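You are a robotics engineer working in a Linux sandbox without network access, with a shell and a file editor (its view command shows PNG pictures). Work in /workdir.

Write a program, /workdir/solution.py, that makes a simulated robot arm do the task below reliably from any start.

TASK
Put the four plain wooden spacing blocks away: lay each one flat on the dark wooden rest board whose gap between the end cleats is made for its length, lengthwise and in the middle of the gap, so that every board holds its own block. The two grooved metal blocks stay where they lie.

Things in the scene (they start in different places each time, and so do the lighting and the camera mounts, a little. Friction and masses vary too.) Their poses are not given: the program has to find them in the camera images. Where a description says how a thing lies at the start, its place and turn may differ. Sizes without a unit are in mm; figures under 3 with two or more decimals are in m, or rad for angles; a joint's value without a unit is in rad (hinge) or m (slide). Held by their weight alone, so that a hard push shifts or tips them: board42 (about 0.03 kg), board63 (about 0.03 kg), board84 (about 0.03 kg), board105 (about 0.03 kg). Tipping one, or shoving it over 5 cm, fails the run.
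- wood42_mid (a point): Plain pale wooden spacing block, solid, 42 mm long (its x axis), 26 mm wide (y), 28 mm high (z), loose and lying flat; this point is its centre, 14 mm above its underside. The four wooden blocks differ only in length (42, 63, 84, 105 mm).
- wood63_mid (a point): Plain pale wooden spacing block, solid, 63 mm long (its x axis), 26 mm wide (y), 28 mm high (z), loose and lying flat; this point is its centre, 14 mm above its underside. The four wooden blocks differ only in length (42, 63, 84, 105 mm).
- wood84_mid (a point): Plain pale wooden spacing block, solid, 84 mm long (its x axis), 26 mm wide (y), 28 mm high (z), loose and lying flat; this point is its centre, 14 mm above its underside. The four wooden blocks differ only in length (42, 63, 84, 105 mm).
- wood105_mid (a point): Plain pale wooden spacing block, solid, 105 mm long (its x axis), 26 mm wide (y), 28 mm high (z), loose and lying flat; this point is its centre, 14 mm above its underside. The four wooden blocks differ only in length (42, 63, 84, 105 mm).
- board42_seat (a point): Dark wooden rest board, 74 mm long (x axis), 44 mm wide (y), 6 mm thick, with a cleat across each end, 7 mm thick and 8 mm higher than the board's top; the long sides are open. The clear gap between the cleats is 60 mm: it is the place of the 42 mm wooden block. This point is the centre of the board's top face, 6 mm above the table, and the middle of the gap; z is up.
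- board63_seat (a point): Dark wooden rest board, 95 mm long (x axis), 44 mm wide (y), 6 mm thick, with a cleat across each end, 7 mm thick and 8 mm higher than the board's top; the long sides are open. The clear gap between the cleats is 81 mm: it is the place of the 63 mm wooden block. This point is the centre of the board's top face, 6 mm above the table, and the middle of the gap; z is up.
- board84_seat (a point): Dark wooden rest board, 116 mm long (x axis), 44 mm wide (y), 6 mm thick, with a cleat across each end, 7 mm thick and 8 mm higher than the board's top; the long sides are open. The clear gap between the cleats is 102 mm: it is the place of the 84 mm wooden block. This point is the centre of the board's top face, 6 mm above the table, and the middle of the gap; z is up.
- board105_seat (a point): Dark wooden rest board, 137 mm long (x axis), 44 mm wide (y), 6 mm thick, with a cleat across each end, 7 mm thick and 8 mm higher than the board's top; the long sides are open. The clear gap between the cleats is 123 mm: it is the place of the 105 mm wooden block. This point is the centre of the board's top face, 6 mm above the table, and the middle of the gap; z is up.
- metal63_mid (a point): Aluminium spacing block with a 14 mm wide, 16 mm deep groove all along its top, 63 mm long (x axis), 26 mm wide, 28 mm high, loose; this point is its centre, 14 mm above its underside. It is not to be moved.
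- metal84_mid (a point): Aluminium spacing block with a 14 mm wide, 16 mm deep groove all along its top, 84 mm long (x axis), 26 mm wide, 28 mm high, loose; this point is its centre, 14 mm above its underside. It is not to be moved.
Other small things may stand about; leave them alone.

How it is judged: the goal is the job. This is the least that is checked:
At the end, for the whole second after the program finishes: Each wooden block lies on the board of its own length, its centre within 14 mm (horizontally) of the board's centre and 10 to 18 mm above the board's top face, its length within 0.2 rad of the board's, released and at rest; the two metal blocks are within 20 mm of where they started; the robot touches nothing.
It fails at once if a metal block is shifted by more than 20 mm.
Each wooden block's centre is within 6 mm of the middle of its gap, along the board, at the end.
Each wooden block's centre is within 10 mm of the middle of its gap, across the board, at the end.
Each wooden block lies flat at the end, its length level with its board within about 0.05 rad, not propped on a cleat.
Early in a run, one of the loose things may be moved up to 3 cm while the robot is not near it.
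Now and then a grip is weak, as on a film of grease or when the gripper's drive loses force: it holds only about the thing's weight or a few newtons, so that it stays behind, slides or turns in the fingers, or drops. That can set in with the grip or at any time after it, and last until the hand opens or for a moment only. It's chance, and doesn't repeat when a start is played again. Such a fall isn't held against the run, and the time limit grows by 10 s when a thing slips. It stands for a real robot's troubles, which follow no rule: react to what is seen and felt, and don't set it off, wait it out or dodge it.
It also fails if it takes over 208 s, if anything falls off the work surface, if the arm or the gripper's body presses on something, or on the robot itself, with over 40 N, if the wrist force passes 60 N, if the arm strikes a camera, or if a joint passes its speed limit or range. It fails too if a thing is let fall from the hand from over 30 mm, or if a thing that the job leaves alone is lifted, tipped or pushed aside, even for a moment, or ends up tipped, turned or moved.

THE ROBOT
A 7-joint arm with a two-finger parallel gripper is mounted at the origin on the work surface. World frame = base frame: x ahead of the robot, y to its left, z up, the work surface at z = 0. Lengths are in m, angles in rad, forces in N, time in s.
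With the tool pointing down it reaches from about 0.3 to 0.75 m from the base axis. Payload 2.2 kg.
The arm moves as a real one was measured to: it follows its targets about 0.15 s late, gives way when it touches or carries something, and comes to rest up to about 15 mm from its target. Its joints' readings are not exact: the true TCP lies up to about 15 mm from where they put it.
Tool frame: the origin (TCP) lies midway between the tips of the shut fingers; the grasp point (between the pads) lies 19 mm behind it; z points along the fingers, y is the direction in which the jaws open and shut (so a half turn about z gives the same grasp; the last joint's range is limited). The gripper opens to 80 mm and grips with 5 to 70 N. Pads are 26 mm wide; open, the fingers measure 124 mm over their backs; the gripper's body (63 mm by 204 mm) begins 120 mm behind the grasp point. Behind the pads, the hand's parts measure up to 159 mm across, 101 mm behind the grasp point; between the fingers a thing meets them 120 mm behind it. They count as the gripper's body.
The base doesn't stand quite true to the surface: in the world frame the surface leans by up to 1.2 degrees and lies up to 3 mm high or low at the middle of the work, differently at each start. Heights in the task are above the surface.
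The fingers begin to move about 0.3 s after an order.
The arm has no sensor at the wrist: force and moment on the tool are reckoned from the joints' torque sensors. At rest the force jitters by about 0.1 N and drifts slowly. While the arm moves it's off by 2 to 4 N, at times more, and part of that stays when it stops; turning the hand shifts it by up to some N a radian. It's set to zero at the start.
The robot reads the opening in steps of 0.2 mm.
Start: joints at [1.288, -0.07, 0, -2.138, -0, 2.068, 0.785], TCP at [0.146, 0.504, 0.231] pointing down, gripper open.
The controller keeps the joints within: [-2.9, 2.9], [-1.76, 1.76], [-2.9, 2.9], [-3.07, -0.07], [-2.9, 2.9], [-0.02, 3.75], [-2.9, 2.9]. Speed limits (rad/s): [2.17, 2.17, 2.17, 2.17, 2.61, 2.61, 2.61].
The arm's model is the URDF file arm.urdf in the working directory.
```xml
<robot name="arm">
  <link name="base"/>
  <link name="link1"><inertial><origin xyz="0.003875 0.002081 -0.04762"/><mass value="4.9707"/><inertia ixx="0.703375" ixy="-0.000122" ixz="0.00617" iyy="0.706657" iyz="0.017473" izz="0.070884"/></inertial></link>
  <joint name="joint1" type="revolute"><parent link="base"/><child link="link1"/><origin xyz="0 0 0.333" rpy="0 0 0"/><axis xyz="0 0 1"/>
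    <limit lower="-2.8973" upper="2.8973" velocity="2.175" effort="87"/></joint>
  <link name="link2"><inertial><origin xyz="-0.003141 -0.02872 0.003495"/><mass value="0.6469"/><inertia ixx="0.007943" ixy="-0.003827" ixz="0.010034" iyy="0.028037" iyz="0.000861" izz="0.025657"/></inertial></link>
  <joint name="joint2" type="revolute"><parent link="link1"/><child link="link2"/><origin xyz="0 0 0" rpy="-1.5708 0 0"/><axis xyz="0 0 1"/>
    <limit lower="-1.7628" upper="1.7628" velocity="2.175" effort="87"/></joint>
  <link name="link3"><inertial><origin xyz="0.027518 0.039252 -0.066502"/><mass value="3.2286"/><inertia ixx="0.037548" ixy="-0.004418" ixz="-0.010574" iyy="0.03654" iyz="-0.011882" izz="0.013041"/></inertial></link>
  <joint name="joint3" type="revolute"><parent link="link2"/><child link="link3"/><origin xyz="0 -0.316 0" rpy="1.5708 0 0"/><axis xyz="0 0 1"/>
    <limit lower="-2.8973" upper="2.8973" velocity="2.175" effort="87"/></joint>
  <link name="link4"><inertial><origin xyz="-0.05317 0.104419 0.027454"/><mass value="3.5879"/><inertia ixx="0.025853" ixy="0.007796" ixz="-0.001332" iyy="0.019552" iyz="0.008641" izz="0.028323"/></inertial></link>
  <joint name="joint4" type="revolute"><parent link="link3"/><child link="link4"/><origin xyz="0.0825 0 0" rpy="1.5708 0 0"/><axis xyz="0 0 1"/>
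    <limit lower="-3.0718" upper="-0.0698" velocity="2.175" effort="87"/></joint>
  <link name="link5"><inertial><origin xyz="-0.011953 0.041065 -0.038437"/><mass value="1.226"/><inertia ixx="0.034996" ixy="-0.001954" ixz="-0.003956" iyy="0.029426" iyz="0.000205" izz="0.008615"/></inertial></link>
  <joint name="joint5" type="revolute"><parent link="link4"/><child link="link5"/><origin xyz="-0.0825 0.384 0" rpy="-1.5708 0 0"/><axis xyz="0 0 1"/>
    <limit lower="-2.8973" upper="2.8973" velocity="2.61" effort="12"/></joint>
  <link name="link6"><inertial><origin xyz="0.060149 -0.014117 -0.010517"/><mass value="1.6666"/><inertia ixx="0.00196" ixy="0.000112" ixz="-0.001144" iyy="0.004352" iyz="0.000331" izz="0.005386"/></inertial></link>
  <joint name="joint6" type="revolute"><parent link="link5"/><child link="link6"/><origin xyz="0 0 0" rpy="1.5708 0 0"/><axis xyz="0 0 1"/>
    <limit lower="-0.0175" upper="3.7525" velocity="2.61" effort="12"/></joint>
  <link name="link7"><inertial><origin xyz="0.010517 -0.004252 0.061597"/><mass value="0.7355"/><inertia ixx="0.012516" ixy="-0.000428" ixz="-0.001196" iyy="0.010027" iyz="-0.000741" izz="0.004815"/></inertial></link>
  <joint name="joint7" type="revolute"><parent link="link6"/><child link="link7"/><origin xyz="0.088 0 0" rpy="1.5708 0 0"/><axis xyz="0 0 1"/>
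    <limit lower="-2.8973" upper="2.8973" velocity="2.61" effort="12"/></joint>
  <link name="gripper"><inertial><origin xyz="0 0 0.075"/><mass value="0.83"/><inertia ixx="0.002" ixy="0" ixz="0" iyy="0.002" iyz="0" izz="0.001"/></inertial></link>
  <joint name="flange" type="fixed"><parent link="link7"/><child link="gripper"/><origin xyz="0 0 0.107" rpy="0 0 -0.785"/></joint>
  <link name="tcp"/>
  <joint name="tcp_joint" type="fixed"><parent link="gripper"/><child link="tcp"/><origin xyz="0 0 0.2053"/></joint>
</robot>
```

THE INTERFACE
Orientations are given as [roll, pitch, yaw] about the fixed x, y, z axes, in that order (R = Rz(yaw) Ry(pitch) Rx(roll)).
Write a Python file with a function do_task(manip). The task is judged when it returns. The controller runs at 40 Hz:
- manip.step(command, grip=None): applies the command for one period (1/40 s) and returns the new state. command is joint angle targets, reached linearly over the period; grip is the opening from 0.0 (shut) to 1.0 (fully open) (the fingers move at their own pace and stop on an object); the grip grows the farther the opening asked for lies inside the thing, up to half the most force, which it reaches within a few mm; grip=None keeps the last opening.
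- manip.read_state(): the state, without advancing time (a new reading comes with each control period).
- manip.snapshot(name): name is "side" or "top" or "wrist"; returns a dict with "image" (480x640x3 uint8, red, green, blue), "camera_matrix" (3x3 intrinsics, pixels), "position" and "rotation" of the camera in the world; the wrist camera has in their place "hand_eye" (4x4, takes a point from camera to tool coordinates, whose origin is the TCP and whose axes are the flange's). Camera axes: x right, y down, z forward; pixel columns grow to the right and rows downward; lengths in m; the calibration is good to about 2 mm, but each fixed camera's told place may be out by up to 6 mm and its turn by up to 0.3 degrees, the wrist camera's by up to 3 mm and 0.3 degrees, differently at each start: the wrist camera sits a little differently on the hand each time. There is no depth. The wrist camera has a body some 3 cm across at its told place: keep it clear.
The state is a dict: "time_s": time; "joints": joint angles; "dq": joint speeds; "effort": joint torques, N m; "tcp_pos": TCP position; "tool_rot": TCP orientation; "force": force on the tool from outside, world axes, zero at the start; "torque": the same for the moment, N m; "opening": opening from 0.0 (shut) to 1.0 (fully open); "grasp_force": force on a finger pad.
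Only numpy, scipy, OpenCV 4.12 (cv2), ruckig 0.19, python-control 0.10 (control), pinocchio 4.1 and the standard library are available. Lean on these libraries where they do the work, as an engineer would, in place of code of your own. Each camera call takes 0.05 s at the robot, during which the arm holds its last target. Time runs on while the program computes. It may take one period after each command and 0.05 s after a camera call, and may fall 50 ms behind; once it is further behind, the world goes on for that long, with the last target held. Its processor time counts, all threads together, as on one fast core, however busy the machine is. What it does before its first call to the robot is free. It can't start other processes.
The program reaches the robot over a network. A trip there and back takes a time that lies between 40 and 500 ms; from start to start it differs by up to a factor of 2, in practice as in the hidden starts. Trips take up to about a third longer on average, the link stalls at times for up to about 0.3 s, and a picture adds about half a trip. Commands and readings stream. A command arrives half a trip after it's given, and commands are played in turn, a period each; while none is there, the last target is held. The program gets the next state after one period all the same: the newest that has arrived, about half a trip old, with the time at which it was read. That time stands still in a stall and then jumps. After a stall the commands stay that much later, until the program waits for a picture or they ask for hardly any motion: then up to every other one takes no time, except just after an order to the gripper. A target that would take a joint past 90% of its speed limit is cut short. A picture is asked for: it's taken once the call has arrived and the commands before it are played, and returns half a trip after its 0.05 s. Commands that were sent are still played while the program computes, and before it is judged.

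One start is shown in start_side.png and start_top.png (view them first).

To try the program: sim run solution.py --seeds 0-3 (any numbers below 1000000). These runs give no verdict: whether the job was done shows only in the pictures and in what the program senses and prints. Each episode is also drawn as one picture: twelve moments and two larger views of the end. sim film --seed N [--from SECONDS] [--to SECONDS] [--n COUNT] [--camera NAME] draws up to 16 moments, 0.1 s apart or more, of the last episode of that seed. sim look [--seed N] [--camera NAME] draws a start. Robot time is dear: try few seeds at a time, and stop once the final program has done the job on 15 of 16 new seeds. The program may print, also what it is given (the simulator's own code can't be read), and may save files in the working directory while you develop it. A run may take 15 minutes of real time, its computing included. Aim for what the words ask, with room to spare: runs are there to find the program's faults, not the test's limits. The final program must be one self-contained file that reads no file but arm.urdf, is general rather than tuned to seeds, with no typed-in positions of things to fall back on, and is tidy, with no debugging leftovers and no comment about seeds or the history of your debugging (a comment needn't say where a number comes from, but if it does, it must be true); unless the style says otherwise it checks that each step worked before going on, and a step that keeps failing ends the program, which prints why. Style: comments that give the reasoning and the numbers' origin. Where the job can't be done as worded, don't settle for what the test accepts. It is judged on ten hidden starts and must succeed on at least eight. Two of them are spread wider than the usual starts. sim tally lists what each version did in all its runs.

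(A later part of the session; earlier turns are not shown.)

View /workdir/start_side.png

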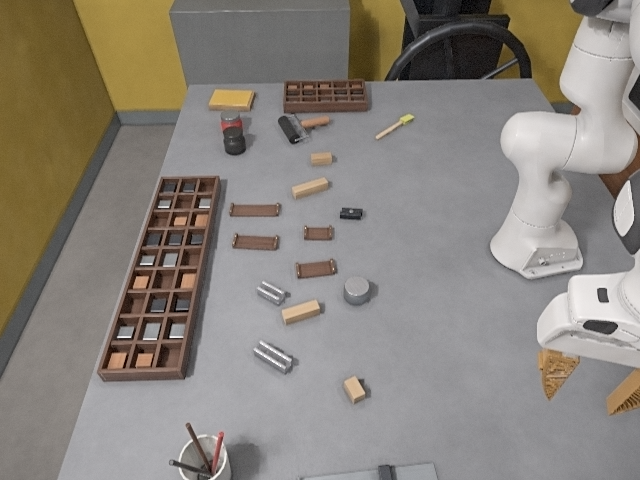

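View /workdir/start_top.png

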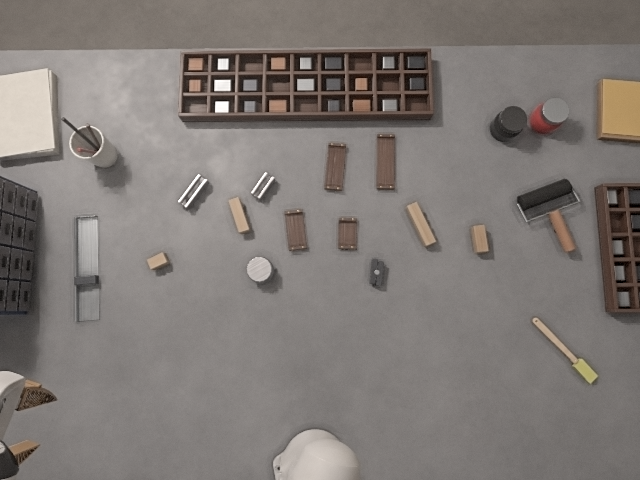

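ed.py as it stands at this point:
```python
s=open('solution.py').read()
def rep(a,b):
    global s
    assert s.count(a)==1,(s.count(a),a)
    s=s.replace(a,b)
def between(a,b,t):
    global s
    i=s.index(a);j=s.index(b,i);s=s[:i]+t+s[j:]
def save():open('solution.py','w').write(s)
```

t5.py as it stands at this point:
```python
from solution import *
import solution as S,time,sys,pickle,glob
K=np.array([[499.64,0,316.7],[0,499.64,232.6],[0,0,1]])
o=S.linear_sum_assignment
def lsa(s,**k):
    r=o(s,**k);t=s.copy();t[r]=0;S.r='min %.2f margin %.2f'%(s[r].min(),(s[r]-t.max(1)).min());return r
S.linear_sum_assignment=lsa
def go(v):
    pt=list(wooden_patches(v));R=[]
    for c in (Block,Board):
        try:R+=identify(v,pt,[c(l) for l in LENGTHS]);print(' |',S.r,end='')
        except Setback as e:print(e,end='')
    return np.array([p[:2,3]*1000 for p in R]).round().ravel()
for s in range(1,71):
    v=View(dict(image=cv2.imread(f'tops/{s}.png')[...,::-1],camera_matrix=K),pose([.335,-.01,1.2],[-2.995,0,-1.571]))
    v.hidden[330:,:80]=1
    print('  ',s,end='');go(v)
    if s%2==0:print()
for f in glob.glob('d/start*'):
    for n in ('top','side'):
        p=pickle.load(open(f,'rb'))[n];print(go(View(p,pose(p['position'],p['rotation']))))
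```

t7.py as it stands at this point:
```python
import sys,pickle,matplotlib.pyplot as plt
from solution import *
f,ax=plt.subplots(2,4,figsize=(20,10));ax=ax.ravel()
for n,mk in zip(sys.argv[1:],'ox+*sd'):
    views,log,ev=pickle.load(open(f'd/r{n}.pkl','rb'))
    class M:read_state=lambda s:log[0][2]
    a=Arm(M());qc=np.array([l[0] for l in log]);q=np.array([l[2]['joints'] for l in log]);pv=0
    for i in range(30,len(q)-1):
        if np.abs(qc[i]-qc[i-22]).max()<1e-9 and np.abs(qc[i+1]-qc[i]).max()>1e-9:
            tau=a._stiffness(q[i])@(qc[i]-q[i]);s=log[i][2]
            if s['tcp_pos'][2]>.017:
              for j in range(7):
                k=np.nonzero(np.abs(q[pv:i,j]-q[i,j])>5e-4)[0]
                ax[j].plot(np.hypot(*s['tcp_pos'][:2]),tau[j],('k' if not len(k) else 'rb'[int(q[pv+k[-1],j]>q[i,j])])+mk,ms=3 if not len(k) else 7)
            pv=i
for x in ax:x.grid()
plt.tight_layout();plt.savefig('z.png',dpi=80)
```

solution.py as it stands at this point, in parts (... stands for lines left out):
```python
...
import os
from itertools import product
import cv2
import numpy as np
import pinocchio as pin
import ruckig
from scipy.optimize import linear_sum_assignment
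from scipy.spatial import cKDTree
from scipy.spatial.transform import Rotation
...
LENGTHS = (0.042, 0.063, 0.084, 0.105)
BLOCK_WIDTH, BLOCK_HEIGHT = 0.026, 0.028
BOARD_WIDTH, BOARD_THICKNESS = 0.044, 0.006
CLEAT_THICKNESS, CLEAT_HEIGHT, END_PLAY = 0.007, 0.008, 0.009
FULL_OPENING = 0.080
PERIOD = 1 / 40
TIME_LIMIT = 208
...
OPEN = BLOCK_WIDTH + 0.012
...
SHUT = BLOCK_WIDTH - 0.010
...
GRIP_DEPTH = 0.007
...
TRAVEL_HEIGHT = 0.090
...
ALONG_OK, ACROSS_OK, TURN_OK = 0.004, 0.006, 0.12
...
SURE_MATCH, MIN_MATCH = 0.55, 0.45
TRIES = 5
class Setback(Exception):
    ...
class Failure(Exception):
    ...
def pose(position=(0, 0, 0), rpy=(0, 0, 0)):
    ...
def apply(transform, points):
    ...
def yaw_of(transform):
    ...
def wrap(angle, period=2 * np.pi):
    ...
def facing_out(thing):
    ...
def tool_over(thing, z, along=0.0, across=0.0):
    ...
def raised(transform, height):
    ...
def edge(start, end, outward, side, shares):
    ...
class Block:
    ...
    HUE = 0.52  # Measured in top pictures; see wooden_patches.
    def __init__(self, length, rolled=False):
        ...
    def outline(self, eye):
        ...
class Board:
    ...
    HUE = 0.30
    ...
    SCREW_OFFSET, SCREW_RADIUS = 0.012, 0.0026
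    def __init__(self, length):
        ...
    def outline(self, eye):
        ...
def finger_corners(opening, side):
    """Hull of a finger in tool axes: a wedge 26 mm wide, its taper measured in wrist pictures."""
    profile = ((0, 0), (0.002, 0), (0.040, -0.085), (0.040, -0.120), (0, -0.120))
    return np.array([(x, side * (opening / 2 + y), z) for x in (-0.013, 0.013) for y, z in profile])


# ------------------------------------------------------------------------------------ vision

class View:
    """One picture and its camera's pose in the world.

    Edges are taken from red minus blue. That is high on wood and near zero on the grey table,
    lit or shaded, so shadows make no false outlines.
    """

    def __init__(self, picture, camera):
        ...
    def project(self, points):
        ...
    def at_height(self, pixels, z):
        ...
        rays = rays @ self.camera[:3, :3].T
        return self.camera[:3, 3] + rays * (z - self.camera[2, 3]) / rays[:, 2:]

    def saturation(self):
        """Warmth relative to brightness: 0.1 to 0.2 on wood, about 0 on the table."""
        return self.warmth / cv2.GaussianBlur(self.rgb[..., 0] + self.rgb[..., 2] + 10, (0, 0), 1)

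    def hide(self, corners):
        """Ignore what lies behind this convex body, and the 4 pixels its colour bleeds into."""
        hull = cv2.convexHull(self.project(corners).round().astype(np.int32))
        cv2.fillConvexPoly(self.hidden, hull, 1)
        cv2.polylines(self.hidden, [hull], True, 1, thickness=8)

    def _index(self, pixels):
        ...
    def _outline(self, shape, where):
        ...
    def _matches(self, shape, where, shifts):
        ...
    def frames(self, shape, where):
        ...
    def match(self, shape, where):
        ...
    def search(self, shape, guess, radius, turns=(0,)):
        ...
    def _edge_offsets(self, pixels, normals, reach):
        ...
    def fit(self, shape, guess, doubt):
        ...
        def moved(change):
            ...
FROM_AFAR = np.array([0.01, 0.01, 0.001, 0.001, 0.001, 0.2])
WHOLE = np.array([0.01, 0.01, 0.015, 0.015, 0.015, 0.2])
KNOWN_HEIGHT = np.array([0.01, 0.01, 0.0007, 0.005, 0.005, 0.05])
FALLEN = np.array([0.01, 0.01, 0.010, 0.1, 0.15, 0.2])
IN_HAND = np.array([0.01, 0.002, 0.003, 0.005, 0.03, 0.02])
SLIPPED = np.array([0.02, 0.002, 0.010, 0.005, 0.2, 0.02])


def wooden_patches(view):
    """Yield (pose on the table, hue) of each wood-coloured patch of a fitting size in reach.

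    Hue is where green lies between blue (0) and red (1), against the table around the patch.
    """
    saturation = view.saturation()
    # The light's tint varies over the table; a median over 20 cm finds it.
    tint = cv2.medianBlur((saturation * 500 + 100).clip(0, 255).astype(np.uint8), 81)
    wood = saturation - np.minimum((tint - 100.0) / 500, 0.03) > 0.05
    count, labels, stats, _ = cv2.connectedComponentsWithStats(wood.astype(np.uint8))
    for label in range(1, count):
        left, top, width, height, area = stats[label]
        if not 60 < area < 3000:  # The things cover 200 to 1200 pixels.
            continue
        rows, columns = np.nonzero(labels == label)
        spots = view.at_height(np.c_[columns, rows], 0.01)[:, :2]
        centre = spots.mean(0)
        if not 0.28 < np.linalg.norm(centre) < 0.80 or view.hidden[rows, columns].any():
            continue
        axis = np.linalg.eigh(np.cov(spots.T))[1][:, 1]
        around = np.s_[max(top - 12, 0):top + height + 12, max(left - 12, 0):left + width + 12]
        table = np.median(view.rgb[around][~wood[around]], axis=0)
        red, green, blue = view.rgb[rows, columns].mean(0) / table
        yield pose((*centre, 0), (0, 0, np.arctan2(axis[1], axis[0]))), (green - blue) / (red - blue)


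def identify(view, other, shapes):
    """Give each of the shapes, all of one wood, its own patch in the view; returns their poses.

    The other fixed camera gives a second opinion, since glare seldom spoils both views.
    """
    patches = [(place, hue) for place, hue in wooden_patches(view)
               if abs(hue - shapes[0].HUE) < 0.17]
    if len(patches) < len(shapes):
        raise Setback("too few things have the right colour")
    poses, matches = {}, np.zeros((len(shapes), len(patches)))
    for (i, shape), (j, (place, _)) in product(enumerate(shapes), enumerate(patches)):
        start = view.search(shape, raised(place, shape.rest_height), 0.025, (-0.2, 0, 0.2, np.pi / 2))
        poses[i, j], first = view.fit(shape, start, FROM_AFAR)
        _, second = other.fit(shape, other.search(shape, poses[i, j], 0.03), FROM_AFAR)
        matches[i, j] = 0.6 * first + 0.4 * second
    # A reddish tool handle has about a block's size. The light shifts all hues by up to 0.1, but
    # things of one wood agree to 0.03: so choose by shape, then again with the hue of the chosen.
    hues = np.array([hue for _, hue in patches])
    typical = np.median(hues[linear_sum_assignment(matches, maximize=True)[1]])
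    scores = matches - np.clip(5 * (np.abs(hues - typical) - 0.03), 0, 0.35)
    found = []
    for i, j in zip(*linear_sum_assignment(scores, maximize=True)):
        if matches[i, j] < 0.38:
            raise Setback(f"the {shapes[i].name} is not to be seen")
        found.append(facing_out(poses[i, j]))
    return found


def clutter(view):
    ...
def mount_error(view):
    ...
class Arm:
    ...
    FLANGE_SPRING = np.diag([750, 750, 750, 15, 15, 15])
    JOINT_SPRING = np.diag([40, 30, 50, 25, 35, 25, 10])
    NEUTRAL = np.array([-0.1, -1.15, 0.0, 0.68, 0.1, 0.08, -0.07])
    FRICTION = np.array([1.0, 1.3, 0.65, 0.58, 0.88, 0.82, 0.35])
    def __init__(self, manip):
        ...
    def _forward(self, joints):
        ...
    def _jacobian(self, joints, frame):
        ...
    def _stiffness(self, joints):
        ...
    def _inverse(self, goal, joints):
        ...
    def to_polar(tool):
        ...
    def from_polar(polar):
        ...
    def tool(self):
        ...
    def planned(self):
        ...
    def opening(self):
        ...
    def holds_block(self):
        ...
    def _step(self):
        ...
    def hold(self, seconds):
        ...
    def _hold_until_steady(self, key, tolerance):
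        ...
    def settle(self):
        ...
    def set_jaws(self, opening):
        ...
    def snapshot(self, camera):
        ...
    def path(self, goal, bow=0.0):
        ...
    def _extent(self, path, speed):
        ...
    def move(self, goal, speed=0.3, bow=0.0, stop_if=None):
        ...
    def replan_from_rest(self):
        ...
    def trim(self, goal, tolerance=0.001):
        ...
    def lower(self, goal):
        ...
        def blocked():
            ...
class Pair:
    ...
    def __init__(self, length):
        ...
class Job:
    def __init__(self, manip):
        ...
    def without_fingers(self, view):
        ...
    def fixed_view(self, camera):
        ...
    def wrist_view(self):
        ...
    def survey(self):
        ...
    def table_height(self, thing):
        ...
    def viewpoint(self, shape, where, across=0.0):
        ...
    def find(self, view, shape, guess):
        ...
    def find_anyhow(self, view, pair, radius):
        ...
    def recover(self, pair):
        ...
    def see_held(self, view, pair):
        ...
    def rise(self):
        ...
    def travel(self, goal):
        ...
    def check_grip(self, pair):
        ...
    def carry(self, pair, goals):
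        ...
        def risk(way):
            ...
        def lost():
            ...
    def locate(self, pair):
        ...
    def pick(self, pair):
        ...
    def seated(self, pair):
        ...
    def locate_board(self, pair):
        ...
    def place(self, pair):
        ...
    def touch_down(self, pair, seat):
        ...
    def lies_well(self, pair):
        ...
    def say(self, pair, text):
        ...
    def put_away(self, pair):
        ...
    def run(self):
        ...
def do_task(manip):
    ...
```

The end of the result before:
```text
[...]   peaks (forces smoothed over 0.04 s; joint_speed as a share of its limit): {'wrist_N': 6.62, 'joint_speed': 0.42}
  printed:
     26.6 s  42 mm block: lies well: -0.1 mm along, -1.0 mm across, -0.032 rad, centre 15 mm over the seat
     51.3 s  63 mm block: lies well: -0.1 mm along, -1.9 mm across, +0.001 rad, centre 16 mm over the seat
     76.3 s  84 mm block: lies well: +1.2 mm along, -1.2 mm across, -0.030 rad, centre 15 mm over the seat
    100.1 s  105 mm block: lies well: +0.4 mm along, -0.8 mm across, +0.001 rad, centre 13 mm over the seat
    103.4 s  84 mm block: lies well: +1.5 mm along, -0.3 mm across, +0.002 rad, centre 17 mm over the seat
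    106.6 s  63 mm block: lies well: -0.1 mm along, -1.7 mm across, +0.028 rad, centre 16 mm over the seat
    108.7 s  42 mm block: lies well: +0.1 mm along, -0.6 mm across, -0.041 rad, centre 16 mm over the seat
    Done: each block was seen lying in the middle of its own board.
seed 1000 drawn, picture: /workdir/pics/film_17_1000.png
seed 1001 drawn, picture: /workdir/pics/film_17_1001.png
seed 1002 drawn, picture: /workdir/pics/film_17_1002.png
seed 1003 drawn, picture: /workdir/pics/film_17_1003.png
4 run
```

```bash
cd /workdir; wc -l solution.py; sed -n 15,50p solution.py; sed -n '505,$p' solution.py
```

View /workdir/pics/film_17_1003.png

```text
980 solution.py
import ruckig
from scipy.optimize import linear_sum_assignment
from scipy.spatial import cKDTree
from scipy.spatial.transform import Rotation

cv2.setNumThreads(1)  # The processor time of all threads is charged, so more gain nothing.

# From the task's description.
LENGTHS = (0.042, 0.063, 0.084, 0.105)
BLOCK_WIDTH, BLOCK_HEIGHT = 0.026, 0.028
BOARD_WIDTH, BOARD_THICKNESS = 0.044, 0.006
CLEAT_THICKNESS, CLEAT_HEIGHT, END_PLAY = 0.007, 0.008, 0.009
FULL_OPENING = 0.080
PERIOD = 1 / 40
TIME_LIMIT = 208

# 6 mm of play on each side of a block. No wider, as other things may stand 2 cm beside it.
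OPEN = BLOCK_WIDTH + 0.012
# 10 mm inside the block gives the full grip, and the jaws close visibly if the block is lost.
SHUT = BLOCK_WIDTH - 0.010
# Fingertips this far below the block's centre: pads on 21 mm of it, tips 7 mm off the ground.
GRIP_DEPTH = 0.007
# Fingertips above the table while travelling: the clutter among the blocks is up to 4 cm high,
# and the table's height is at first known only to about 2.5 cm.
TRAVEL_HEIGHT = 0.090
# A laid block is accepted within about two thirds of what the task allows (6 mm, 10 mm, 0.2).
ALONG_OK, ACROSS_OK, TURN_OK = 0.004, 0.006, 0.12
# Least match (see View._matches) for a thing seen whole, and for one partly hidden by the hand.
# Right fits mostly score 0.7 or more; one that misses a whole side scores about 0.4.
SURE_MATCH, MIN_MATCH = 0.55, 0.45
TRIES = 5


class Setback(Exception):
    """A step did not work; the block can be tried again."""

        asked = self.state["time_s"]
        picture = self.manip.snapshot(camera)
        self.state = self.manip.read_state()
        # A picture takes a trip and a half plus 0.05 s.
        self.trip += 0.4 * (min((self.state["time_s"] - asked - 0.05) / 1.5, 0.7) - self.trip)
        return picture

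    def path(self, goal, bow=0.0):
        """Polar tool coordinates as a function of progress (0 to 1), bowed outwards by `bow`."""
        start, end = self.to_polar(self.planned), self.to_polar(goal)
        return lambda s: start + s * (end - start) + np.eye(6)[0] * bow * np.sin(np.pi * s)

    def _extent(self, path, speed):
        """A path's length, and the progress per second that keeps tool and joints slow enough."""
        tools = np.array([self.from_polar(path(s)) for s in np.linspace(0, 1, 11)])
        joints = [self.plan]
        for tool in tools[1:]:
            joints.append(self._inverse(tool, joints[-1]))
        stretches = np.linalg.norm(np.diff(tools[:, :3, 3], axis=0), axis=1)
        # 1.1 rad/s is half the joints' limit: after a stall, commands may play twice as fast.
        slowest = max(stretches.max() / speed, np.abs(np.diff(joints, axis=0)).max() / 1.1, 0.01)
        return stretches.sum(), 1 / (len(stretches) * slowest)

    def move(self, goal, speed=0.3, bow=0.0, stop_if=None):
        """Stream a move without waiting for the arm; False if `stop_if` cut it short."""
        path = self.path(goal, bow)
        length, pace = self._extent(path, speed)
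        ramp = 0.15 if pace > 5 else 0.35  # Seconds to get up to speed; brisker for mere nudges.
        timing = ruckig.Ruckig(1, PERIOD)
        now, then = ruckig.InputParameter(1), ruckig.OutputParameter(1)
        now.current_position, now.target_position = [0.0], [1.0]
        now.max_velocity, now.max_acceleration = [pace], [pace / ramp]
        now.max_jerk = [3 * pace / ramp ** 2]
        completed, result = True, ruckig.Result.Working
        while result == ruckig.Result.Working:
            result = timing.update(now, then)
            # Over 20 cm of path joint 3 eases back to zero, which keeps the elbow up, and the
            # load learnt at the last stop is forgotten.
            fade = (then.new_position[0] - now.current_position[0]) * length / 0.2
            seed = self.plan * (1 - fade * np.eye(7)[2])
            self.load = self.load + fade * (self.NEUTRAL - self.load)
            then.pass_to_input(now)
            joints = self._inverse(self.from_polar(path(min(then.new_position[0], 1))), seed)
            self.heading = (self.heading + (joints - self.plan) / 0.001).clip(-1, 1)
            self.plan = joints
            wanted = joints + np.linalg.solve(self._stiffness(joints),
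                                              self.load + self.FRICTION * self.heading)
            # The friction term jumps when a joint turns back; keep even that under the limits.
            self.command = self.command + (wanted - self.command).clip(-1.5 * PERIOD, 1.5 * PERIOD)
            self._step()
            if completed and stop_if and stop_if():
                completed = False
                now.control_interface = ruckig.ControlInterface.Velocity
        return completed

    def replan_from_rest(self):
        """Take the plan up where the arm really is. A pull that friction cannot explain is load."""
        self.plan = np.array(self.state["joints"])
        pull = self._stiffness(self.plan) @ (self.command - self.plan)
        self.heading = ((pull - self.NEUTRAL) / self.FRICTION).clip(-1, 1)
        self.load = (pull - self.FRICTION * self.heading).clip(self.NEUTRAL - 1.5, self.NEUTRAL + 1.5)

    def trim(self, goal, tolerance=0.001):
        """Nudge the free, resting tool onto the goal. Height matters less than place."""
        for _ in range(5):
            self.replan_from_rest()
            error = np.linalg.inv(goal) @ self.tool
            # A turn counts by what it does to the end of the longest block.
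            miss = np.linalg.norm([*error[:2, 3], error[2, 3] / 2, yaw_of(error) * 0.05])
            if miss < tolerance:
                return
            self.move(goal, speed=0.08)
            self.settle()
            tolerance += 0.0003  # Do not hunt for ever against the friction.
        if miss > 0.004:
            raise Setback(f"the arm stays {miss * 1000:.0f} mm off its goal")

    def lower(self, goal):
        """Go down slowly and come to rest; False if something bore up against the tool.

        The force reading is off by up to 4 N in motion, so it takes 7 N to stop the move. The arm
        yields about 1 mm a newton: at this speed the longest delay adds about 25 N at worst.
        """
        limit = self.state["force"][2] + 7

        def blocked():
            return self.state["force"][2] > limit

        completed = self.move(goal, speed=0.035, stop_if=blocked)
        self.settle()
        if not completed and not blocked():
            self.move(goal, speed=0.02, stop_if=blocked)
            self.settle()
        return not blocked()


# --------------------------------------------------------------------------------------- job

class Pair:
    """A block, its board, and where each was last seen."""

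    def __init__(self, length):
        self.block, self.board = Block(length), Board(length)
        self.block_pose = self.board_pose = None
        self.came_from = None  # The block's place at the start.
        self.in_hand = None  # The held block's pose in tool axes.
        self.astray = False  # The block fell, or may have: it can lie anyhow near block_pose.


class Job:
    def __init__(self, manip):
        self.arm = Arm(manip)
        self.pairs = [Pair(length) for length in LENGTHS]
        self.table_points = {}
        self.hand_eye = self.clutter = None

    # ---- looking

    def without_fingers(self, view):
        """Mask the fingers, which have much the colour of wood."""
        for side in (-1, 1):
            view.hide(apply(self.arm.tool, finger_corners(self.arm.opening, side)))
        return view

    def fixed_view(self, camera):
        picture = self.arm.snapshot(camera)
        return self.without_fingers(View(picture, pose(picture["position"], picture["rotation"])))

    def wrist_view(self):
        self.arm.hold(0.45)  # Played before the picture is taken, so the arm has stopped by then.
        picture = self.arm.snapshot("wrist")
        return self.without_fingers(View(picture, self.arm.tool @ self.hand_eye))

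    def survey(self):
        """Correct the wrist camera's mount and find all eight things, roughly."""
        picture = self.arm.snapshot("wrist")
        told = np.array(picture["hand_eye"])
        self.hand_eye = pose(mount_error(View(picture, told))) @ told
        for cameras in (("top", "side"), ("side", "top"), ("top", "side")):
            view, other = map(self.fixed_view, cameras)
            try:
                blocks = identify(view, other, [pair.block for pair in self.pairs])
                boards = identify(view, other, [pair.board for pair in self.pairs])
            except Setback as setback:
                print(f"{cameras[0]} camera: {setback}")
                continue
            for pair, block, board in zip(self.pairs, blocks, boards):
                pair.block_pose, pair.board_pose, pair.came_from = block, board, block[:3, 3]
            self.clutter = clutter(view)
            return
        raise Failure("the fixed cameras do not show all four blocks and boards")

    def table_height(self, thing):
        """The table's height under a thing as the joints reckon it, from all close looks so far.

        A plane is fitted to the points (good to 3 mm) and drawn towards z = 0 by what the task
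        allows: some 15 mm of height and 0.02 of lean about the middle of the arm's reach.
        """
        points = np.reshape(list(self.table_points.values()), (-1, 3))
        terms = np.c_[np.ones(len(points)), points[:, 0] - 0.52, points[:, 1]]
        prior = np.diag((0.003 / np.array([0.015, 0.02, 0.02])) ** 2)
        plane = np.linalg.solve(terms.T @ terms + prior, terms.T @ points[:, 2])
        return plane @ (1, thing[0, 3] - 0.52, thing[1, 3])

    def viewpoint(self, shape, where, across=0.0):
        """Tool pose that shows the thing between the fingertips and the top of the picture."""
        back = 0.09 - 0.3 * shape.length
        return tool_over(where, self.table_height(where) + TRAVEL_HEIGHT, -back, across)

    def find(self, view, shape, guess):
        """Pose of a thing that lies on the table near the guess and shows whole, or None.

        It may have been moved by 3 cm, and the top camera and the joints may differ by as much.
        """
        guess = pose((*guess[:2, 3], self.table_height(guess) + shape.rest_height),
                     (0, 0, yaw_of(guess)))
        best, found = SURE_MATCH, None
        for rise, turns in ((0, 1), (0, 6), (0.012, 3), (-0.012, 3)):
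            start = view.search(shape, raised(guess, rise), 0.06, 0.07 * np.arange(-turns, turns + 1))
            fitted, match = view.fit(shape, start, WHOLE)
            if match > best and view.frames(shape, fitted):
                best, found = match, fitted
            if best > 0.68:  # No need to try other heights and turns.
                break
        if found is not None:
            self.table_points[shape.name] = found[:3, 3] - (0, 0, shape.rest_height)
        return found

    def find_anyhow(self, view, pair, radius):
        """Look for a block that may have turned, rolled or come to lie on something."""
        best, found = SURE_MATCH, None
        for height in (0.017, 0.042):  # Of its centre: on table or board, or else on a block.
            guess = pose((*pair.block_pose[:2, 3], self.table_height(pair.block_pose) + height))
            for turns in np.arange(36).reshape(6, 6) * np.pi / 36:
                start = view.search(pair.block, guess, radius, turns)
                for rolled in (False, True):
                    block = Block(pair.block.length, rolled)
                    fitted, match = view.fit(block, view.search(block, start, 0.01), FALLEN)
                    if match > best:
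                        best, found = match, (block, facing_out(fitted))
            if best > 0.75:
                break
        if found:
            pair.block, pair.block_pose = found
        return bool(found)

    def recover(self, pair):
        """Find a stray block from high up: where it was last, then back along the way it came."""
        last = pair.block_pose[:3, 3]
        stops = 1 + round(np.linalg.norm(pair.came_from - last) / 0.25)
        looks = [(last, 0.20, 0.09)]
        looks += [(spot, 0.30, 0.20) for spot in np.linspace(last, pair.came_from, stops)]
        for spot, height, radius in looks:
            reach = np.clip(np.hypot(*spot[:2]) - 0.08, 0.32, 0.65)  # The camera is 8 cm ahead.
            self.travel(Arm.from_polar((reach, np.arctan2(spot[1], spot[0]), height, 0, 0, 0)))
            if self.find_anyhow(self.wrist_view(), pair, radius):
                return
        raise Setback("it is not to be seen anywhere along its way")

    def see_held(self, view, pair):
        """Measure how the block sits in the fingers, and mask it in the view."""
        self.check_grip(pair)
        tool = self.arm.tool
        found, best = view.fit(pair.block, tool @ pair.in_hand, IN_HAND)
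        if best < 0.62:  # The short block, its sides hidden by the fingers, scores about 0.7.
            # It can only have slid along or down the pads, or turned about the jaws' axis.
            highest = (tool @ pair.in_hand)[2, 3] + 0.005
            for drop, tilt in product((0, 0.007, 0.014), (0, -0.2, 0.2, -0.5, 0.5)):
                guess = raised(tool @ pair.in_hand, -drop) @ pose(rpy=(0, tilt, 0))
                trials = [pose(shift * tool[:3, 0]) @ guess for shift in 0.002 * np.arange(-6, 7)]
                guess = max(trials, key=lambda trial: view.match(pair.block, trial))
                fitted, match = view.fit(pair.block, guess, SLIPPED)
                if match > best + 0.05 and fitted[2, 3] < highest:
                    found, best = fitted, match
        if best >= MIN_MATCH:
            pair.in_hand = np.linalg.inv(tool) @ found
        view.hide(apply(tool @ pair.in_hand, pair.block.corners))

    # ---- moving

    def rise(self):
        here = self.arm.planned
        height = self.table_height(here) + TRAVEL_HEIGHT - here[2, 3]
        if height > 0.01:
            self.arm.move(raised(here, height), speed=0.15)

    def travel(self, goal):
        self.rise()
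        self.arm.move(goal)

    def check_grip(self, pair):
        if not self.arm.holds_block():
            pair.block_pose, pair.astray = self.arm.tool @ pair.in_hand, True
            raise Setback("it slipped out of the fingers")

    def carry(self, pair, goals):
        """Carry the block to one of the goals, by the way that passes over the fewest things."""
        arm = self.arm
        things = cKDTree(self.clutter)

        def risk(way):
            goal, bow = way
            polar = np.array([*map(arm.path(goal, bow), np.linspace(0, 1, 30))])
            if bow and not 0.3 < polar[10:20, 0].min() <= polar[10:20, 0].max() < 0.68:
                return np.inf
            spots = polar[:, :1] * np.c_[np.cos(polar[:, 1]), np.sin(polar[:, 1])]
            nearness = np.exp(-(things.query(spots[1:])[0] / 0.05) ** 2)
            # Bare table costs a tenth of cluttered; the stop at the goal counts as 15 cm of way.
            stretches = np.linalg.norm(np.diff(spots, axis=0), axis=1)
            return (nearness + 0.1) @ stretches + 0.15 * nearness[-1]

        def lost():
            if arm.holds_block():
                pair.block_pose = arm.tool @ pair.in_hand
            return not arm.holds_block()

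        self.rise()
        goal, bow = min(product(goals, 0.04 * np.arange(-6, 5)), key=risk)
        if not arm.move(goal, 0.25, bow, stop_if=lost):
            pair.astray = True
            raise Setback("it slipped out of the fingers")

    # ---- the steps for one block

    def locate(self, pair):
        if pair.astray:
            self.recover(pair)
        self.travel(self.viewpoint(pair.block, pair.block_pose))
        view = self.wrist_view()
        if pair.astray:
            found = pair.block_pose if self.find_anyhow(view, pair, 0.02) else None
        else:
            found = self.find(view, pair.block, pair.block_pose)
        pair.astray = found is None
        if pair.astray:
            raise Setback("it is not where it was seen")
        pair.block_pose = found

    def pick(self, pair):
        arm = self.arm
        # A second look with the fingertips 12 mm over the block takes out the error of the way.
        hover = pair.block_pose[2, 3] + BLOCK_HEIGHT / 2 + 0.012
        arm.move(tool_over(pair.block_pose, arm.planned[2, 3]))
        arm.move(tool_over(pair.block_pose, hover), speed=0.15)
        view = self.wrist_view()
        found, match = view.fit(pair.block, view.search(pair.block, pair.block_pose, 0.008),
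                                KNOWN_HEIGHT)
        if match < MIN_MATCH:
            pair.astray = True
            raise Setback("it is not under the fingers")
        pair.block_pose = found
        arm.trim(tool_over(found, hover), 0.0015)
        if not arm.lower(tool_over(found, found[2, 3] - GRIP_DEPTH)):
            if arm.tool[2, 3] > found[2, 3] + 0.003:
                pair.astray = True
                raise Setback("the fingers met something on the way down")
            arm.move(raised(arm.tool, 0.003), speed=0.05)  # Deep enough: just lift the tips clear.
        arm.set_jaws(SHUT)
        if arm.holds_block() and arm.state["grasp_force"] < 15:  # A sound grip has 35 N.
            self.say(pair, "the grip feels weak; gripping again")
            arm.set_jaws(OPEN)
            arm.set_jaws(SHUT)
        if not arm.holds_block() or arm.opening > BLOCK_HEIGHT + 0.002:
            pair.astray = True
            arm.set_jaws(max(OPEN, arm.opening + 0.006))
            raise Setback("the jaws did not close on its width")
        # The jaws centre and align the block; its place along them and its tilt remain.
        seen = np.linalg.inv(arm.tool) @ found
        pair.in_hand = pose(seen[:3, 3] * (1, 0, 1), (np.pi, -np.arcsin(seen[2, 0]), 0))
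        # Where the block lay, the table is about to be bare.
        spots = apply(np.linalg.inv(found), np.c_[self.clutter, np.zeros(len(self.clutter))])
        self.clutter = self.clutter[(np.abs(spots) > pair.block.half + 0.02)[:, :2].any(1)]

    def seated(self, pair):
        """Tool pose that lays the held block level in the middle of its board."""
        board = pair.board_pose
        tilt = -np.arcsin(pair.in_hand[2, 0])
        # The hand leans by up to 0.35 to level a block that has turned in it. With more, a
        # fingertip's corner would touch first; the block drops flat through the rest.
        lean = np.clip(tilt, -0.35, 0.35) if abs(tilt) > 0.05 else 0.0
        height = pair.block.half @ (abs(np.sin(tilt - lean)), 0, np.cos(tilt - lean))
        centre = tool_over(board, board[2, 3] + height) @ pose(rpy=(0, -lean, -yaw_of(pair.in_hand)))
        return centre @ pose(-pair.in_hand[:3, 3])

    def locate_board(self, pair):
        """Carry the block to its board and measure that. From 58 mm aside the block hides none."""
        # If the board is out of the picture or in glare, a look from higher up finds it roughly.
        for lift in (0, 0.08, 0.02):
            sides = [raised(self.viewpoint(pair.board, pair.board_pose, across), lift)
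                     for across in (-0.058, 0.058)]
            # Far out to the side stand taller things, so there the inner side is used.
            limit = max(0.4, min(abs(side[1, 3]) for side in sides))
            self.carry(pair, [side for side in sides if abs(side[1, 3]) <= limit])
            view = self.wrist_view()
            self.see_held(view, pair)
            found = self.find(view, pair.board, pair.board_pose)
            if found is not None:
                pair.board_pose = found
                if lift < 0.05:
                    return
        raise Setback("its board is not where it was seen")

    def place(self, pair):
        arm = self.arm
        # 22 mm over the seat, clear of the cleats, block and far cleat show in one picture.
        hover = 0.022
        self.carry(pair, [raised(self.seated(pair), TRAVEL_HEIGHT - 0.015)])
        arm.move(raised(self.seated(pair), hover), speed=0.15)
        view = self.wrist_view()
        self.see_held(view, pair)
        found, match = view.fit(pair.board, view.search(pair.board, pair.board_pose, 0.007),
                                KNOWN_HEIGHT)
        if match >= MIN_MATCH:  # Otherwise the look from aside stands; it is good to about 4 mm.
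            pair.board_pose = found
        seat = self.seated(pair)
        arm.trim(raised(seat, hover), 0.002)
        if arm.lower(raised(seat, 0.005)):
            arm.trim(raised(seat, 0.005), 0.0012)
            self.touch_down(pair, seat)
        self.check_grip(pair)
        pair.block_pose = arm.tool @ pair.in_hand
        # Something now bears the block. If it is a cleat, the look that follows will show it.
        # Take the push off first, or the fingers would spring down as they open.
        arm.move(raised(arm.planned, max(arm.tool[2, 3] - arm.planned[2, 3] - 0.002, 0)), speed=0.05)
        arm.set_jaws(OPEN)
        if arm.opening < OPEN - 0.003:
            arm.set_jaws(OPEN)
        if arm.opening < OPEN - 0.003:
            raise Failure("the jaws do not open")

    def touch_down(self, pair, seat):
        """Aim ever deeper until the board stops the block: the arm then lags behind its plan."""
        arm = self.arm
        free = arm.state["force"][2]
        for depth in (0.005, 0.009, 0.013, 0.018):
            arm.move(raised(seat, -depth), speed=0.02)
            arm.settle()
            self.check_grip(pair)
            lag, push = arm.tool[2, 3] - arm.planned[2, 3], arm.state["force"][2] - free
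            if lag > 0.005 or (lag > 0.0025 and push > 2):
                return
        raise Setback("no board was felt under it")

    def lies_well(self, pair):
        """If the block was laid or lost at its board, look whether it is well within tolerance."""
        if np.linalg.norm((pair.block_pose - pair.board_pose)[:2, 3]) > 0.02:
            return False
        self.travel(self.viewpoint(pair.block, pair.board_pose))
        view = self.wrist_view()
        guess = raised(pair.board_pose, pair.block.rest_height)
        block, match = view.fit(pair.block, view.search(pair.block, guess, 0.035, (-0.1, 0, 0.1)), WHOLE)
        if match < SURE_MATCH:
            self.say(pair, "it is not to be seen on its board")
            pair.astray = True
            return False
        pair.block_pose = block
        view.hide(apply(block, pair.block.corners))
        board = self.find(view, pair.board, pair.board_pose)
        if board is not None:
            pair.board_pose = board
        # A block this near the middle cannot reach a cleat, so it lies flat as well.
        error = np.linalg.inv(pair.board_pose) @ block
        along, across, turn = error[0, 3], error[1, 3], wrap(yaw_of(error), np.pi)
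        pair.astray = abs(along) > ALONG_OK or abs(across) > ACROSS_OK or abs(turn) > TURN_OK
        self.say(pair, f"lies {'badly' if pair.astray else 'well'}: {along * 1000:+.1f} mm along, "
                       f"{across * 1000:+.1f} mm across, {turn:+.3f} rad, "
                       f"centre {error[2, 3] * 1000:.0f} mm over the seat")
        return not pair.astray

    def say(self, pair, text):
        print(f"{self.arm.state['time_s']:5.1f} s  {pair.block.name}: {text}")

    def put_away(self, pair):
        """Lay the block, or only check it if it is on its board, and mend what goes wrong."""
        arm = self.arm
        for _ in range(TRIES):
            try:
                if not arm.holds_block():
                    if self.lies_well(pair):
                        return
                    self.rise()
                    arm.jaws = OPEN
                    self.locate(pair)
                    self.pick(pair)
                self.locate_board(pair)
                self.place(pair)
            except Setback as setback:
                self.say(pair, setback)
        if arm.holds_block() or not self.lies_well(pair):
            raise Failure(f"the {pair.block.name} is not on its board after {TRIES} tries")

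    def run(self):
        self.survey()
        waiting, done = list(self.pairs), []
        while waiting:
            here = self.arm.planned[:2, 3]
            pair = min(waiting, key=lambda p: np.linalg.norm(p.block_pose[:2, 3] - here))
            self.put_away(pair)
            waiting.remove(pair)
            done.append(pair)
        # Something may have disturbed the earlier ones since they were checked. Looking again
        # is of use only while there is time to lay a block anew.
        for pair in done[-2::-1]:
            if self.arm.state["time_s"] < TIME_LIMIT - 40:
                self.put_away(pair)


def do_task(manip):
    job = Job(manip)
    try:
        job.run()
        print("Done: each block was seen lying in the middle of its own board.")
    except Failure as failure:
        print(f"Stopped: {failure}.")
    job.rise()
    job.arm.settle()
```

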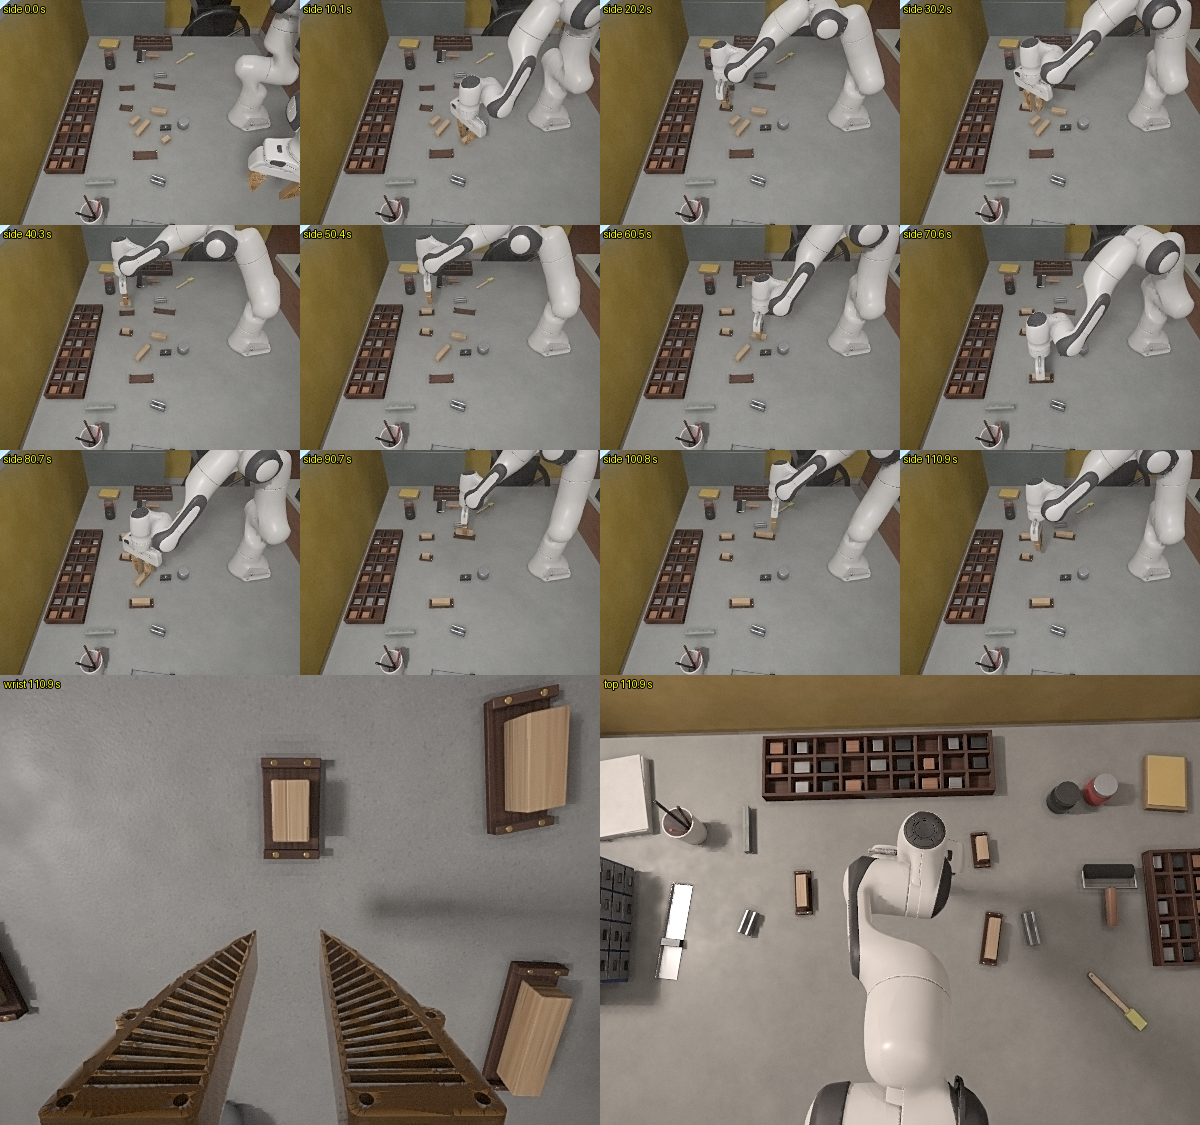

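```bash
cd /workdir; python3 - <<'E'
from ed import *
rep("def find_anyhow(self, view, pair, radius):\n        \"\"\"Look for a block that","def find_anyhow(self, view, pair, spot, radius):\n        \"\"\"Look around a spot for a block that")
rep("guess = pose((*pair.block_pose[:2, 3], self.table_height(pair.block_pose) + height))","guess = pose((*spot[:2], self.table_height(pose(spot)) + height))")
rep("self.find_anyhow(self.wrist_view(), pair, radius)","self.find_anyhow(self.wrist_view(), pair, spot, radius)")
rep("            found = pair.block_pose if self.find_anyhow(view, pair, 0.02) else None\n","            seen = self.find_anyhow(view, pair, pair.block_pose[:3, 3], 0.02)\n            found = pair.block_pose if seen else None\n")
between("    count, labels, stats, _ = cv2.conn","def identify(",'''    centres = []
    # Eroding parts things that nearly touch; the plain mask then adds those that glare has thinned.
    for mask in (cv2.erode(wood.astype(np.uint8), np.ones((5, 5))), wood.astype(np.uint8)):
        count, labels, stats, _ = cv2.connectedComponentsWithStats(mask)
        for label in range(1, count):
            left, top, width, height, area = stats[label]
            if not 60 < area < 3000:  # Before eroding, the things cover 200 to 1200 pixels.
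                continue
            rows, columns = np.nonzero(labels == label)
            spots = view.at_height(np.c_[columns, rows], 0.01)[:, :2]
            centre = spots.mean(0)
            if (not 0.28 < np.linalg.norm(centre) < 0.80 or view.hidden[rows, columns].any()
                    or any(np.linalg.norm(centre - known) < 0.015 for known in centres)):
                continue
            centres.append(centre)
            axis = np.linalg.eigh(np.cov(spots.T))[1][:, 1]
            around = np.s_[max(top - 12, 0):top + height + 12, max(left - 12, 0):left + width + 12]
            table = np.median(view.rgb[around][~wood[around]], axis=0)
            yield (pose((*centre, 0), (0, 0, np.arctan2(axis[1], axis[0]))),
                   hue_of(view.rgb[rows, columns].mean(0) / table))


''')
rep("    Hue is where green lies between blue (0) and red (1), against the table around the patch.","    The hue is taken against the table around the patch.")
rep('''class View:
''','''def hue_of(colour):
    """Where green lies between blue (0) and red (1): low for reddish wood, higher for yellowish."""
    red, green, blue = colour
    return (green - blue) / max(red - blue, 1e-6)


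class View:
''')
rep('''    def hide(self, corners):''','''    def hue_on(self, block, where):
        """Hue along the middle of a block's top."""
        line = np.linspace((-0.6, 0, 1), (0.6, 0, 1), 20) * block.half
        return hue_of(self.rgb[self._index(self.project(apply(where, line)))].mean(0))

    def hide(self, corners):''')
rep('''        start = view.search(shape, raised(place, shape.rest_height), 0.025, (-0.2, 0, 0.2, np.pi / 2))
''','''        # The shortest block's patch is too nearly square to tell which way it lies.
        turns = (-0.2, 0, 0.2) if shape.length > 0.05 else np.arange(12) * np.pi / 12
        start = view.search(shape, raised(place, shape.rest_height), 0.025, turns)
''')
rep('''        self.load = (pull - self.FRICTION * self.heading).clip(self.NEUTRAL - 1.5, self.NEUTRAL + 1.5)
''','''        unexplained = pull - self.NEUTRAL - self.FRICTION * self.heading
        self.load = self.NEUTRAL + unexplained.clip(-1.5, 1.5)  # More would be a contact.
''')
rep('''        for rise, turns in ((0, 1), (0, 6), (0.012, 3), (-0.012, 3)):
            start = view.search(shape, raised(guess, rise), 0.06, 0.07 * np.arange(-turns, turns + 1))
''','''        for rise, steps in ((0, 1), (0, 6), (0.012, 3), (-0.012, 3)):
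            turns = 0.07 * np.arange(-steps, steps + 1)
            start = view.search(shape, raised(guess, rise), 0.06, turns)
''')
rep('''        block, match = view.fit(pair.block, view.search(pair.block, guess, 0.035, (-0.1, 0, 0.1)), WHOLE)
''','''        start = view.search(pair.block, guess, 0.035, (-0.1, 0, 0.1))
        block, match = view.fit(pair.block, start, WHOLE)
''')
rep("def trim(self, goal, tolerance=0.001):","def trim(self, goal, tolerance):")
save()
E
cat > t5.py <<'E'
from solution import *
import solution as S,pickle,time
K=np.array([[499.64,0,316.7],[0,499.64,232.6],[0,0,1]])
o=S.linear_sum_assignment
def lsa(s,**k):
    r=o(s,**k);t=s.copy();t[r]=0;S.r=(s[r].min(),(s[r]-t.max(1)).min());return r
S.linear_sum_assignment=lsa
A=[]
for s in range(1,71):
    v=View(dict(image=cv2.imread(f'tops/{s}.png')[...,::-1],camera_matrix=K),pose([.335,-.01,1.195],[-2.995,0,-1.571]));v.hidden[330:,:80]=1
    r=[]
    for c in (Block,Board):
        try:P=identify(v,v,[c(l) for l in LENGTHS]);r+=[*S.r,min(p[1,3] for p in P)]
        except Setback as e:print(s,e);r+=[0,0,0]
    A.append(r)
A=np.array(A);print(A.min(0).round(2),A.argmin(0)+1,np.median(A,0).round(2))
views,log,ev=pickle.load(open('d/r77857.pkl','rb'))
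class M:read_state=lambda s:log[0][2]
j=Job(M())
for w in views:
    if 146<w['state']['time_s']<151:
        v=View(w['pic'],w['cam'])
        for L in LENGTHS:
            p=Pair(L);t=time.process_time();ok=j.find_anyhow(v,p,np.array([.53,-.6,0]),.06)
            print(L,ok,(p.block_pose[:3,3].round(3),v.match(p.block,p.block_pose).round(2),v.hue_on(p.block,p.block_pose)) if ok else '')
for n in (77857,52593,99120,40174,63600,82044,60977,68343):
    views=pickle.load(open(f'd/r{n}.pkl','rb'))[0];h=[]
    for w in views[3:]:
        f=[f for f in w['fits'] if isinstance(f[0],Block) and f[4]>.8]
        if f:h.append(View(w['pic'],w['cam']).hue_on(f[0][0],f[0][3]))
    print(n,'first %.2f min %.2f max %.2f'%(h[0],min(h),max(h)))
E
python3 t5.py
```

```text
[ 0.6   0.12 -0.45  0.55  0.13 -0.51] [32  9 40 14 42 33] [ 0.8   0.45 -0.32  0.8   0.34 -0.28]
0.042 False 
0.063 False 
0.084 False 
0.105 False 
0.042 False 
0.063 False 
0.084 False 
0.105 False 
0.042 False 
0.063 False 
0.084 False 
0.105 False 
77857 first 0.50 min 0.46 max 0.51
52593 first 0.56 min 0.51 max 0.56
99120 first 0.53 min 0.52 max 0.54
40174 first 0.59 min 0.54 max 0.59
63600 first 0.55 min 0.52 max 0.56
82044 first 0.48 min 0.45 max 0.49
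60977 first 0.50 min 0.49 max 0.52
68343 first 0.57 min 0.57 max 0.62
```

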